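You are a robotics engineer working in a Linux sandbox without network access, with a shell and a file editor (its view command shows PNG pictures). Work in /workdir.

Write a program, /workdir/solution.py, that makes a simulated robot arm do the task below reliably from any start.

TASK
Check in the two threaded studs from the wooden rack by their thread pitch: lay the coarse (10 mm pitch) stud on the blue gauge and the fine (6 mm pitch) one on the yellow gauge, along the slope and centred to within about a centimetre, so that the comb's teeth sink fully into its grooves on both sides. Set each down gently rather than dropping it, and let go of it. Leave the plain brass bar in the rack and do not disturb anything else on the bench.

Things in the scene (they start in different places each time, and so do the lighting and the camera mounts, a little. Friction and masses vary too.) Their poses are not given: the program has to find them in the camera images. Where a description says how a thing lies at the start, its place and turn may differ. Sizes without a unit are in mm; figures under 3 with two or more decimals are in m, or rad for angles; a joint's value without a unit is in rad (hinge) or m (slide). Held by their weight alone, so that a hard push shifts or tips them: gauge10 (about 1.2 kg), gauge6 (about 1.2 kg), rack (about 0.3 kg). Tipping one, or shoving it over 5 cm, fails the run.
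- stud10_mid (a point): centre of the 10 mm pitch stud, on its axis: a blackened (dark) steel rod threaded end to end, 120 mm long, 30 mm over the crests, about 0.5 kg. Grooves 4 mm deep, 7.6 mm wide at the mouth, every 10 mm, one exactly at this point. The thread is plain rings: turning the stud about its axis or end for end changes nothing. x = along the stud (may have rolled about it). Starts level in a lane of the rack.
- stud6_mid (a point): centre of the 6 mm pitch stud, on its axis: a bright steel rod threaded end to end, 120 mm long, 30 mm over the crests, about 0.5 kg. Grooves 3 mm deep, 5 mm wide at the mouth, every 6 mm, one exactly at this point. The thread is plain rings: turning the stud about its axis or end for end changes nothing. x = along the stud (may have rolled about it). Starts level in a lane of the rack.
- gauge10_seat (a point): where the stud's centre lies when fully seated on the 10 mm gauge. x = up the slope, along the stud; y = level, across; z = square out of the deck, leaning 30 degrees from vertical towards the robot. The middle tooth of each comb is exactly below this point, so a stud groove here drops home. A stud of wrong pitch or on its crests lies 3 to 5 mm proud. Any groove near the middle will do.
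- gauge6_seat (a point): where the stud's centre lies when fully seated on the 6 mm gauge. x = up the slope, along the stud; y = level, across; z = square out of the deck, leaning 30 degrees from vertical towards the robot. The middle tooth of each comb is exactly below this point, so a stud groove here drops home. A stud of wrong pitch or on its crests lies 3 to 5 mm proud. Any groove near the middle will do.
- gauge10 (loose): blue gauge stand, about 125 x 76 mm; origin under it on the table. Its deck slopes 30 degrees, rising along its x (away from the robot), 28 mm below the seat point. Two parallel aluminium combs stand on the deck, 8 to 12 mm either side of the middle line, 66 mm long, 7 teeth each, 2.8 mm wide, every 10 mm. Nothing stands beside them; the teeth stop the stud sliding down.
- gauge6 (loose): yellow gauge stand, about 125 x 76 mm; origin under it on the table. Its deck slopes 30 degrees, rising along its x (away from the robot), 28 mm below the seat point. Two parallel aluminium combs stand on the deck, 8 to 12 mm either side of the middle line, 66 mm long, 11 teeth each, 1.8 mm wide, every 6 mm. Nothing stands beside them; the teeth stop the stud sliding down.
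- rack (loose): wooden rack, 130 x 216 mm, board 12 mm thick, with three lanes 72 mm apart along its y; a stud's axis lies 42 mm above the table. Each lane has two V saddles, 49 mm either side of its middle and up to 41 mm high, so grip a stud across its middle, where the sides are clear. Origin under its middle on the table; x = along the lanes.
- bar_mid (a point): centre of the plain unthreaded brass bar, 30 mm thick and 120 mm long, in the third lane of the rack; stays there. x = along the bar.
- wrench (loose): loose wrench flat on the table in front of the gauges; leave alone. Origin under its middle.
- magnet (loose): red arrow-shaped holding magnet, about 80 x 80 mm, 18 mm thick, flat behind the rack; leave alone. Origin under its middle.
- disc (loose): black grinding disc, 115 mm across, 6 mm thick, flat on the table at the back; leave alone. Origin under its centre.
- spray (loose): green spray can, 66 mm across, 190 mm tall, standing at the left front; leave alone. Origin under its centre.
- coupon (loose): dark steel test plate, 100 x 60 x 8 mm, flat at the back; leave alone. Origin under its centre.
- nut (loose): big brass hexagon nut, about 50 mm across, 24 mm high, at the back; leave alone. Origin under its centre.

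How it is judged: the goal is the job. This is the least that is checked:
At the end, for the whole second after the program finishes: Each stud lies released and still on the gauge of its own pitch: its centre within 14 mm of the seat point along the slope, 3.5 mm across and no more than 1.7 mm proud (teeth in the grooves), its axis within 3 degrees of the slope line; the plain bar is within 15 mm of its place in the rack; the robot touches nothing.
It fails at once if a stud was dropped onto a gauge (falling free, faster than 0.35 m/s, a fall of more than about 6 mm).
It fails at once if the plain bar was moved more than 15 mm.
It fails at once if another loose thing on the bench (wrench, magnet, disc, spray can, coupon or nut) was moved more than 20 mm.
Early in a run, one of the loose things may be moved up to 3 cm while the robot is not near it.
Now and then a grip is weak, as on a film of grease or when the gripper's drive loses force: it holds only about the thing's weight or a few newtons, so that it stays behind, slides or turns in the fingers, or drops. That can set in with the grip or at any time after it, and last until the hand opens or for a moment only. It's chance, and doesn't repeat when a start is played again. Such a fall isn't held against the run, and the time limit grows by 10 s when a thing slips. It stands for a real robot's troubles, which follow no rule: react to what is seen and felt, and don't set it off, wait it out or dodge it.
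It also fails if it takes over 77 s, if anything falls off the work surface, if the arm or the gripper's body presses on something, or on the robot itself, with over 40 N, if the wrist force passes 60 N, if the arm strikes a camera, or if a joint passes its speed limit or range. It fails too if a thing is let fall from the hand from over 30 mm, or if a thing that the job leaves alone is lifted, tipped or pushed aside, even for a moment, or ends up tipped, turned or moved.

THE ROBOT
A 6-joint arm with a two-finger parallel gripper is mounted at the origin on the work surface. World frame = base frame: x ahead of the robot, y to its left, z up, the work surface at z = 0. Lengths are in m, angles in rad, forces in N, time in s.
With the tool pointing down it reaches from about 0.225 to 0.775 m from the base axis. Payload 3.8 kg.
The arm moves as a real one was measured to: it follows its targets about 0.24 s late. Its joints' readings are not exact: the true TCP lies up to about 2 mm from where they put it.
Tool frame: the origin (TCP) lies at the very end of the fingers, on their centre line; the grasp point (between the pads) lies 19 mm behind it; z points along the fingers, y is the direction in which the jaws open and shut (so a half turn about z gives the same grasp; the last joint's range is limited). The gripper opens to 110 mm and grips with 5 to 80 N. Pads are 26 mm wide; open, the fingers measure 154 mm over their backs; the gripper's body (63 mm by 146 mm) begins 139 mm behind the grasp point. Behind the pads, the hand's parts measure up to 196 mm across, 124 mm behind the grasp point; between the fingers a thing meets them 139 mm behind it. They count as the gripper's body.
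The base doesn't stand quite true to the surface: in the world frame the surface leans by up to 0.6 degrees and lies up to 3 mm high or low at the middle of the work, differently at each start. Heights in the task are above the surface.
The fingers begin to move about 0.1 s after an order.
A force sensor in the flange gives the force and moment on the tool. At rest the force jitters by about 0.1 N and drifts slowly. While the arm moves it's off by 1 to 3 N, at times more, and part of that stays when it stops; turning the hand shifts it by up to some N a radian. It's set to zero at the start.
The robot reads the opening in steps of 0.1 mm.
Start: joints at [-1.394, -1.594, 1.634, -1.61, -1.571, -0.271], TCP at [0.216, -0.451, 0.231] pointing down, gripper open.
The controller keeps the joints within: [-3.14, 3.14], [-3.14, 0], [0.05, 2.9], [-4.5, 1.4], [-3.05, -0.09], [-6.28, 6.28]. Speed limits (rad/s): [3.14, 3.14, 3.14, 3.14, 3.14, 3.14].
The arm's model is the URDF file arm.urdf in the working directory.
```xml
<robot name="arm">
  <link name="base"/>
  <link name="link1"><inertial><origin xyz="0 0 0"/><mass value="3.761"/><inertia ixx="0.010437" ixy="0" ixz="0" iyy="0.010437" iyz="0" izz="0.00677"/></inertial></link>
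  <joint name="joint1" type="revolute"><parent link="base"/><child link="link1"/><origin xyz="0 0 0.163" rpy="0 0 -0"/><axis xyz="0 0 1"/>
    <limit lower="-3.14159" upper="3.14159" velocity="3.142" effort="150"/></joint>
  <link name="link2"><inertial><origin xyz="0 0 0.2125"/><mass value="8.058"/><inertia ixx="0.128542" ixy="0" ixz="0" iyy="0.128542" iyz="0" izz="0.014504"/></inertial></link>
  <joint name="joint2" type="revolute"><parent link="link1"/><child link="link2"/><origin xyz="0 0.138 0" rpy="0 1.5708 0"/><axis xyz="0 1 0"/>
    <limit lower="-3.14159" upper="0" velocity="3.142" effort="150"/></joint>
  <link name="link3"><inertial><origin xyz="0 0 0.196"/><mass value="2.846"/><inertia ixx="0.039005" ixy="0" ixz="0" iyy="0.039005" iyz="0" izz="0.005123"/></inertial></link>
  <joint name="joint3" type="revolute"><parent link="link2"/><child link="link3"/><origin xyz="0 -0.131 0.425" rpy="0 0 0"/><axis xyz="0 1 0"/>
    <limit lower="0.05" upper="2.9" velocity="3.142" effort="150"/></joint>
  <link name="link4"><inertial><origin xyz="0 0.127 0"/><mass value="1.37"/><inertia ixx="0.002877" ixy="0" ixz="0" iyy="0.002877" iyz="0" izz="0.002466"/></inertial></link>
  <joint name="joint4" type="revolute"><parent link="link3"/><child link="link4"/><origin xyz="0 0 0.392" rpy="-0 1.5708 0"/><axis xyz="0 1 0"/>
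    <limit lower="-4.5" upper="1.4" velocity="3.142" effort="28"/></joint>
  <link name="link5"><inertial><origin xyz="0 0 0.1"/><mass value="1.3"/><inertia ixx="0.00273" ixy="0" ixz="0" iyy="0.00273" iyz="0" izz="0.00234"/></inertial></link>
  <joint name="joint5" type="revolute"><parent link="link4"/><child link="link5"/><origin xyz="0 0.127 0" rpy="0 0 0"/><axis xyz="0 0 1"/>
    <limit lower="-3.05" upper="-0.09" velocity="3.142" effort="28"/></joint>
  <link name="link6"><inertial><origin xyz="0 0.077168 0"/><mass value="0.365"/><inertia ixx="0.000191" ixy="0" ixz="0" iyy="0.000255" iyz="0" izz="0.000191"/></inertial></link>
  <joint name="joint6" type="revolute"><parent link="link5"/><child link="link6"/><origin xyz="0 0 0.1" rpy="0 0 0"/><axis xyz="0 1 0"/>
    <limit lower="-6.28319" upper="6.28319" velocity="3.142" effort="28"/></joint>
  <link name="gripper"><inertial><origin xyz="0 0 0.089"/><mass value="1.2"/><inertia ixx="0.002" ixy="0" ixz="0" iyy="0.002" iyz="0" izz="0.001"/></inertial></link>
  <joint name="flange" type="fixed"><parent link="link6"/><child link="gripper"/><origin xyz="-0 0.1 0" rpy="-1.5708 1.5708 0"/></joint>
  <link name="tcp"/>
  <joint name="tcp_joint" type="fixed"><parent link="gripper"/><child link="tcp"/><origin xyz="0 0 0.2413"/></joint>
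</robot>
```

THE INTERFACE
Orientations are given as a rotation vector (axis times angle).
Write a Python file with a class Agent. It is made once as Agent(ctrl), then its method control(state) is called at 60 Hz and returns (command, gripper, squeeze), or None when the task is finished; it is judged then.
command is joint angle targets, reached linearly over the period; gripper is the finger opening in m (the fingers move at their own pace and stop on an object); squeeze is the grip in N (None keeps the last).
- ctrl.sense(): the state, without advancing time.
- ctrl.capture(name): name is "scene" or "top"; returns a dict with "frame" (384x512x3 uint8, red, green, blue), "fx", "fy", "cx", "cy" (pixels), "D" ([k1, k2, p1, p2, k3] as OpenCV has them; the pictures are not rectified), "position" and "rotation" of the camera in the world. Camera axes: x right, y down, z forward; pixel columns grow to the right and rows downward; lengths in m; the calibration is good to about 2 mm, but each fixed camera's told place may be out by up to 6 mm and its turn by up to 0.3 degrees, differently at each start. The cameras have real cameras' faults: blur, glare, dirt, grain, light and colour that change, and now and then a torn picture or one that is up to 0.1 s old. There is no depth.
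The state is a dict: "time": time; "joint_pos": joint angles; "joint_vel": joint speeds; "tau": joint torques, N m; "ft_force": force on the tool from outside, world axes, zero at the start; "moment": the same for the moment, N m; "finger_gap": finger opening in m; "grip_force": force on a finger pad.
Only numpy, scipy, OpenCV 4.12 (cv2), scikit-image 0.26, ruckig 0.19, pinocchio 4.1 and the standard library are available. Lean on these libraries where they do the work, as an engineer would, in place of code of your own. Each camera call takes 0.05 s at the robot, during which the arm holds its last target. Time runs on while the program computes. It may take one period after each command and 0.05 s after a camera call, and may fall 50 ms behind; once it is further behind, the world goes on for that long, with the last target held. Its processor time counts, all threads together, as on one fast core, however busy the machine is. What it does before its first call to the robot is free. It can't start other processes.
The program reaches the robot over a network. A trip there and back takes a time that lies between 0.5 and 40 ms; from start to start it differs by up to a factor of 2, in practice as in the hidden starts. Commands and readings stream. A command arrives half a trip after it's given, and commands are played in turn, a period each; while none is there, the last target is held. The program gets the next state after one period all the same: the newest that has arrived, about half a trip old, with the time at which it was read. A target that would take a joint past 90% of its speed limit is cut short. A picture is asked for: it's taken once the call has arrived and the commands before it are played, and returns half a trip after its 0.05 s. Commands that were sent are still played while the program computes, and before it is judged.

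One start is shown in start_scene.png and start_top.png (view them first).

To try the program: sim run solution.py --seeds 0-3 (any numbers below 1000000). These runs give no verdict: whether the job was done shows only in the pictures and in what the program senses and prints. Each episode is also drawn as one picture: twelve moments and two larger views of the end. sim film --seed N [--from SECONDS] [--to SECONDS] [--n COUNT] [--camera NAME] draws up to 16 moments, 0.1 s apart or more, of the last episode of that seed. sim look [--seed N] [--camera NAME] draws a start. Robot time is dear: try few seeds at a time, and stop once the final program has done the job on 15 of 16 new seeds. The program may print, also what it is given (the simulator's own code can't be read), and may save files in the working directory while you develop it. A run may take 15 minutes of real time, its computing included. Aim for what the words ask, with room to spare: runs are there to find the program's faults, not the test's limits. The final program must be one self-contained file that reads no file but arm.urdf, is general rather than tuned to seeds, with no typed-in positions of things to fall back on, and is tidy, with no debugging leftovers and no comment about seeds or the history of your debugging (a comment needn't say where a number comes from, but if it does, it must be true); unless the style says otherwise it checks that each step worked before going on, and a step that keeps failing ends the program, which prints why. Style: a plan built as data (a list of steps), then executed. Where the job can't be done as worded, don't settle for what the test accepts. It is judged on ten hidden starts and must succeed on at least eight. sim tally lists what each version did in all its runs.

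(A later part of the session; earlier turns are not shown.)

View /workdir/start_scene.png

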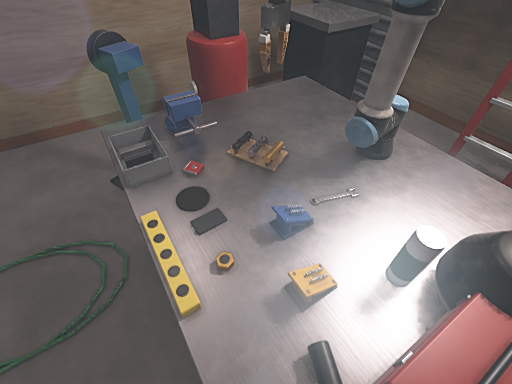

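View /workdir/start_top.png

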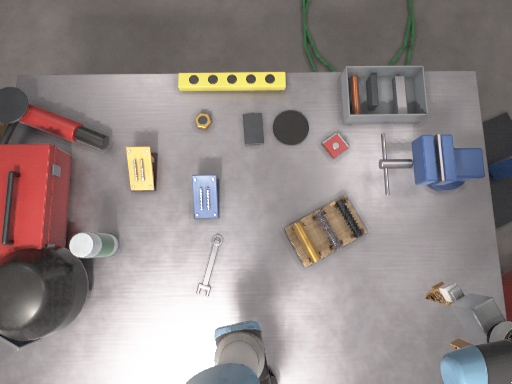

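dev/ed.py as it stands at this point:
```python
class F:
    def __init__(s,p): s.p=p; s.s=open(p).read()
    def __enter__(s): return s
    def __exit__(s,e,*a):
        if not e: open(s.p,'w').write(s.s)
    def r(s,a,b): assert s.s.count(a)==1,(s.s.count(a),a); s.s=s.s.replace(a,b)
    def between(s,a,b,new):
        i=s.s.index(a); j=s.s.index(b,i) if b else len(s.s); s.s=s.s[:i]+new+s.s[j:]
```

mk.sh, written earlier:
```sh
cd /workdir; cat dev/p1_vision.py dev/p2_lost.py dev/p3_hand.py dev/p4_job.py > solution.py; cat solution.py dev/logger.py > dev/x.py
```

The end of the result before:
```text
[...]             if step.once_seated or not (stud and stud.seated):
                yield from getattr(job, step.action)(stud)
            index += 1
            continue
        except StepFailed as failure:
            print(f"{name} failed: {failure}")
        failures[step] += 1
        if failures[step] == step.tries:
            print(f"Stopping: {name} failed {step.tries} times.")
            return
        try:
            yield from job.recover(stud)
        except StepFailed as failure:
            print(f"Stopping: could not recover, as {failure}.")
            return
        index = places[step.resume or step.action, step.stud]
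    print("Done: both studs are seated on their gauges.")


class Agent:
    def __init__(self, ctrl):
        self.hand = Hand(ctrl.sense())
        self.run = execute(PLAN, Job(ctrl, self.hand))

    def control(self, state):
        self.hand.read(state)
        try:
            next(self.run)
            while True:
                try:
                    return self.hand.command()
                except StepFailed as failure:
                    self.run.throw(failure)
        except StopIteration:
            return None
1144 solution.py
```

```bash
cd /workdir; cat > /tmp/e.py <<'E'
import sys; sys.path.insert(0,'dev')
from ed import F
with F('dev/p3_hand.py') as f:
    f.r("z], 0).min()","z], 0).min(initial=np.inf)")
    f.r("- STUD_RADIUS).min()","- STUD_RADIUS).min(initial=np.inf)")
    f.r("np.radians([0, 6, 12, 18])","np.linspace(0, MOST_SKEW, 4)")
    f.r("LEAD = ","MOST_SKEW = np.radians(18)     # keeps the hand's body above the spray can wherever it stands\nLEAD = ")
    f.r("TIGHT = 37 * MM\n","TIGHT = 37 * MM                # the last resort between two obstacles\n")
with F('dev/p4_job.py') as f:
    f.r("self.can_points = None","self.can_points = np.empty((0, 3))")
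    f.r("        self.can_points = CAN_POINTS + np.r_[find_can(views), 0]\n","""        with contextlib.suppress(StepFailed):      # If the can is not seen, the hand is kept upright.
            self.can_points = CAN_POINTS + np.r_[find_can(views), 0]
""")
    f.r("expected, stud.deck_axes)\n        hand.lean","expected, stud.deck_axes) if len(self.can_points) else MOST_SKEW\n        hand.lean")
    f.r('''side view must still show it where it was."""
        side = copy.copy(side)
''','''side view, the hand masked out, must show it where it was."""
''')
    f.r("np.allclose(via[0][:2], 0):","np.allclose(via[0][:2], 0):       # Straight up is one leg, not two.")
    f.r("        press = partial(self.press, stud, hand.force(10))","        rest = hand.force(10)\n        press = partial(self.press, stud, rest)")
    f.r('''                break

    def release(self, stud):
''','''                break
        if (hand.force(6) - rest) @ stud.deck_axes[:, 2] < 1.5:
            raise StepFailed("the combs do not bear the stud")

    def release(self, stud):
        """Ease the fingers open, more slowly if the stud may still have to settle."""
''')
    f.r("        stud.grasp = grasp\n        hand.opening = grasp.opening\n","        stud.grasp, hand.opening = grasp, grasp.opening\n")
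E
python3 /tmp/e.py; sh dev/mk.sh; awk 'length>120' solution.py; sim run solution.py --seeds 200-207 | grep -v drawn
```

```text
seed 200: ran (62.79 s, 1.52 s of it while the program computed)
  peaks (forces smoothed over 0.04 s; joint_speed as a share of its limit): {'wrist_N': 6.75, 'joint_speed': 0.59}
  printed:
    feel_gauge (coarse stud) failed: the blue gauge has been moved
    carry (coarse stud) failed: the stud slipped from the fingers
    blue gauge: the stud's top is felt +0.0 mm from fully seated
    yellow gauge: the stud's top is felt -0.1 mm from fully seated
    blue gauge: the stud is seen -4.8 mm from the centre
    yellow gauge: the stud is seen -1.3 mm from the centre
    Done: both studs are seated on their gauges.
seed 201: ran (48.92 s, 0.89 s of it while the program computed)
  peaks (forces smoothed over 0.04 s; joint_speed as a share of its limit): {'wrist_N': 6.97, 'joint_speed': 0.59}
  printed:
    blue gauge: the stud's top is felt -0.1 mm from fully seated
    yellow gauge: the stud's top is felt -0.1 mm from fully seated
    blue gauge: the stud is seen -1.3 mm from the centre
    yellow gauge: the stud is seen +4.7 mm from the centre
    Done: both studs are seated on their gauges.
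seed 202: ran (49.26 s, 1.07 s of it while the program computed)
  peaks (forces smoothed over 0.04 s; joint_speed as a share of its limit): {'wrist_N': 7.46, 'joint_speed': 0.53}
  printed:
    blue gauge: the stud's top is felt -0.3 mm from fully seated
    yellow gauge: the stud's top is felt -0.1 mm from fully seated
    blue gauge: the stud is seen -1.0 mm from the centre
    yellow gauge: the stud is seen -0.9 mm from the centre
    Done: both studs are seated on their gauges.
seed 203: ran (53.74 s, 1.24 s of it while the program computed)
  peaks (forces smoothed over 0.04 s; joint_speed as a share of its limit): {'wrist_N': 6.99, 'joint_speed': 0.62}
  printed:
    feel_gauge (coarse stud) failed: the blue gauge has been moved
    blue gauge: the stud's top is felt -0.5 mm from fully seated
    yellow gauge: the stud's top is felt -1.0 mm from fully seated
    blue gauge: the stud is seen -1.6 mm from the centre
    yellow gauge: the stud is seen -0.6 mm from the centre
    Done: both studs are seated on their gauges.
seed 204: ran (49.42 s, 0.98 s of it while the program computed)
  peaks (forces smoothed over 0.04 s; joint_speed as a share of its limit): {'wrist_N': 6.93, 'joint_speed': 0.68}
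  printed:
    blue gauge: the stud's top is felt +0.0 mm from fully seated
    the grip is weak (14 N): gripping again
    yellow gauge: the stud's top is felt -0.1 mm from fully seated
    blue gauge: the stud is seen -4.7 mm from the centre
    yellow gauge: the stud is seen -3.1 mm from the centre
    Done: both studs are seated on their gauges.
seed 205: ran (49.87 s, 1.18 s of it while the program computed)
  peaks (forces smoothed over 0.04 s; joint_speed as a share of its limit): {'wrist_N': 7.55, 'joint_speed': 0.68}
  printed:
    blue gauge: the stud's top is felt -0.3 mm from fully seated
    yellow gauge: the stud's top is felt +0.0 mm from fully seated
    blue gauge: the stud is seen -3.3 mm from the centre
    yellow gauge: the stud is seen -3.3 mm from the centre
    Done: both studs are seated on their gauges.
seed 206: ran (53.36 s, 1.23 s of it while the program computed)
  peaks (forces smoothed over 0.04 s; joint_speed as a share of its limit): {'wrist_N': 7.3, 'joint_speed': 0.61}
  printed:
    feel_gauge (coarse stud) failed: the blue gauge has been moved
    blue gauge: the stud's top is felt -0.1 mm from fully seated
    yellow gauge: the stud's top is felt +0.0 mm from fully seated
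    blue gauge: the stud is seen -1.8 mm from the centre
    yellow gauge: the stud is seen +7.1 mm from the centre
    Done: both studs are seated on their gauges.
seed 207: ran (52.28 s, 1.18 s of it while the program computed)
  peaks (forces smoothed over 0.04 s; joint_speed as a share of its limit): {'wrist_N': 6.37, 'joint_speed': 0.58}
  printed:
    pick (coarse stud) failed: the blue gauge has been moved
    blue gauge: the stud's top is felt -0.1 mm from fully seated
    yellow gauge: the stud's top is felt +0.0 mm from fully seated
    blue gauge: the stud is seen -3.3 mm from the centre
    yellow gauge: the stud is seen +4.4 mm from the centre
    Done: both studs are seated on their gauges.
8 run
```

```bash
cd /workdir; sim run solution.py --seeds 208-215 | grep -v drawn; python3 - <<'E'
import cv2,glob,numpy as np,subprocess
T=[]
for s in range(200,216):
    im=cv2.imread(glob.glob(f'pics/film_*_{s}.png')[0]); end=im[675:,:600]
    p=subprocess.run(f'sim look --seed {s} --camera top',shell=True,capture_output=True,text=True).stdout.split()[-1]
    st=cv2.resize(cv2.imread(p),(600,450))
    T.append(cv2.putText(np.hstack([cv2.resize(x[95:345,70:470],None,fx=1.2,fy=1.2,interpolation=2) for x in(st,end)]),str(s),(5,20),0,.7,(0,255,0),2))
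for k in range(2): cv2.imwrite(f'pics/end{k}.png',np.vstack([np.hstack(T[8*k+2*i:8*k+2*i+2]) for i in range(4)]))
E
```

View /workdir/pics/end0.png

View /workdir/pics/end1.png

```text
seed 208: ran (4.48 s, 0.96 s of it while the program computed)
  peaks (forces smoothed over 0.04 s; joint_speed as a share of its limit): {'wrist_N': 0.03, 'joint_speed': 0.0}
  printed:
    survey failed: the rods in the rack cannot be told apart
    survey failed: the rods in the rack cannot be told apart
    survey failed: the rods in the rack cannot be told apart
    Stopping: survey failed 3 times.
seed 209: ran (51.99 s, 1.2 s of it while the program computed)
  peaks (forces smoothed over 0.04 s; joint_speed as a share of its limit): {'wrist_N': 7.09, 'joint_speed': 0.57}
  printed:
    feel_gauge (coarse stud) failed: the blue gauge has been moved
    blue gauge: the stud's top is felt -0.1 mm from fully seated
    yellow gauge: the stud's top is felt +0.0 mm from fully seated
    blue gauge: the stud is seen -2.4 mm from the centre
    yellow gauge: the stud is seen -1.6 mm from the centre
    Done: both studs are seated on their gauges.
seed 210: ran (61.28 s, 1.33 s of it while the program computed)
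  peaks (forces smoothed over 0.04 s; joint_speed as a share of its limit): {'wrist_N': 7.57, 'joint_speed': 0.61}
  printed:
    feel_gauge (coarse stud) failed: the blue gauge has been moved
    seat (coarse stud) failed: the combs do not bear the stud
    blue gauge: the stud's top is felt +0.2 mm from fully seated
    yellow gauge: the stud's top is felt -0.3 mm from fully seated
    blue gauge: the stud is seen +6.9 mm from the centre
    yellow gauge: the stud is seen +3.6 mm from the centre
    Done: both studs are seated on their gauges.
seed 211: ran (50.08 s, 1.06 s of it while the program computed)
  peaks (forces smoothed over 0.04 s; joint_speed as a share of its limit): {'wrist_N': 7.42, 'joint_speed': 0.56}
  printed:
    blue gauge: the stud's top is felt -0.1 mm from fully seated
    yellow gauge: the stud's top is felt -0.3 mm from fully seated
    blue gauge: the stud is seen +0.4 mm from the centre
    yellow gauge: the stud is seen +0.4 mm from the centre
    Done: both studs are seated on their gauges.
seed 212: ran (52.37 s, 1.55 s of it while the program computed)
  peaks (forces smoothed over 0.04 s; joint_speed as a share of its limit): {'wrist_N': 7.37, 'joint_speed': 0.56}
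  printed:
    blue gauge: the stud's top is felt -0.3 mm from fully seated
    feel_gauge (fine stud) failed: the yellow gauge has been moved
    yellow gauge: the stud's top is felt -0.3 mm from fully seated
    blue gauge: the stud is seen -0.7 mm from the centre
    yellow gauge: the stud is seen -4.4 mm from the centre
    Done: both studs are seated on their gauges.
seed 213: ran (47.89 s, 0.83 s of it while the program computed)
  peaks (forces smoothed over 0.04 s; joint_speed as a share of its limit): {'wrist_N': 7.18, 'joint_speed': 0.6}
  printed:
    blue gauge: the stud's top is felt -0.1 mm from fully seated
    yellow gauge: the stud's top is felt +0.0 mm from fully seated
    blue gauge: the stud is seen -3.0 mm from the centre
    yellow gauge: the stud is seen +4.5 mm from the centre
    Done: both studs are seated on their gauges.
seed 214: ran (52.53 s, 1.31 s of it while the program computed)
  peaks (forces smoothed over 0.04 s; joint_speed as a share of its limit): {'wrist_N': 7.04, 'joint_speed': 0.6}
  printed:
    feel_gauge (coarse stud) failed: the blue gauge has been moved
    blue gauge: the stud's top is felt -0.1 mm from fully seated
    yellow gauge: the stud's top is felt -0.1 mm from fully seated
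    blue gauge: the stud is seen -2.5 mm from the centre
    yellow gauge: the stud is seen -3.3 mm from the centre
    Done: both studs are seated on their gauges.
seed 215: ran (48.21 s, 0.98 s of it while the program computed)
  peaks (forces smoothed over 0.04 s; joint_speed as a share of its limit): {'wrist_N': 6.45, 'joint_speed': 0.53}
  printed:
    blue gauge: the stud's top is felt +0.2 mm from fully seated
    yellow gauge: the stud's top is felt +0.0 mm from fully seated
    blue gauge: the stud is seen -1.8 mm from the centre
    yellow gauge: the stud is seen +3.7 mm from the centre
    Done: both studs are seated on their gauges.
8 run
```

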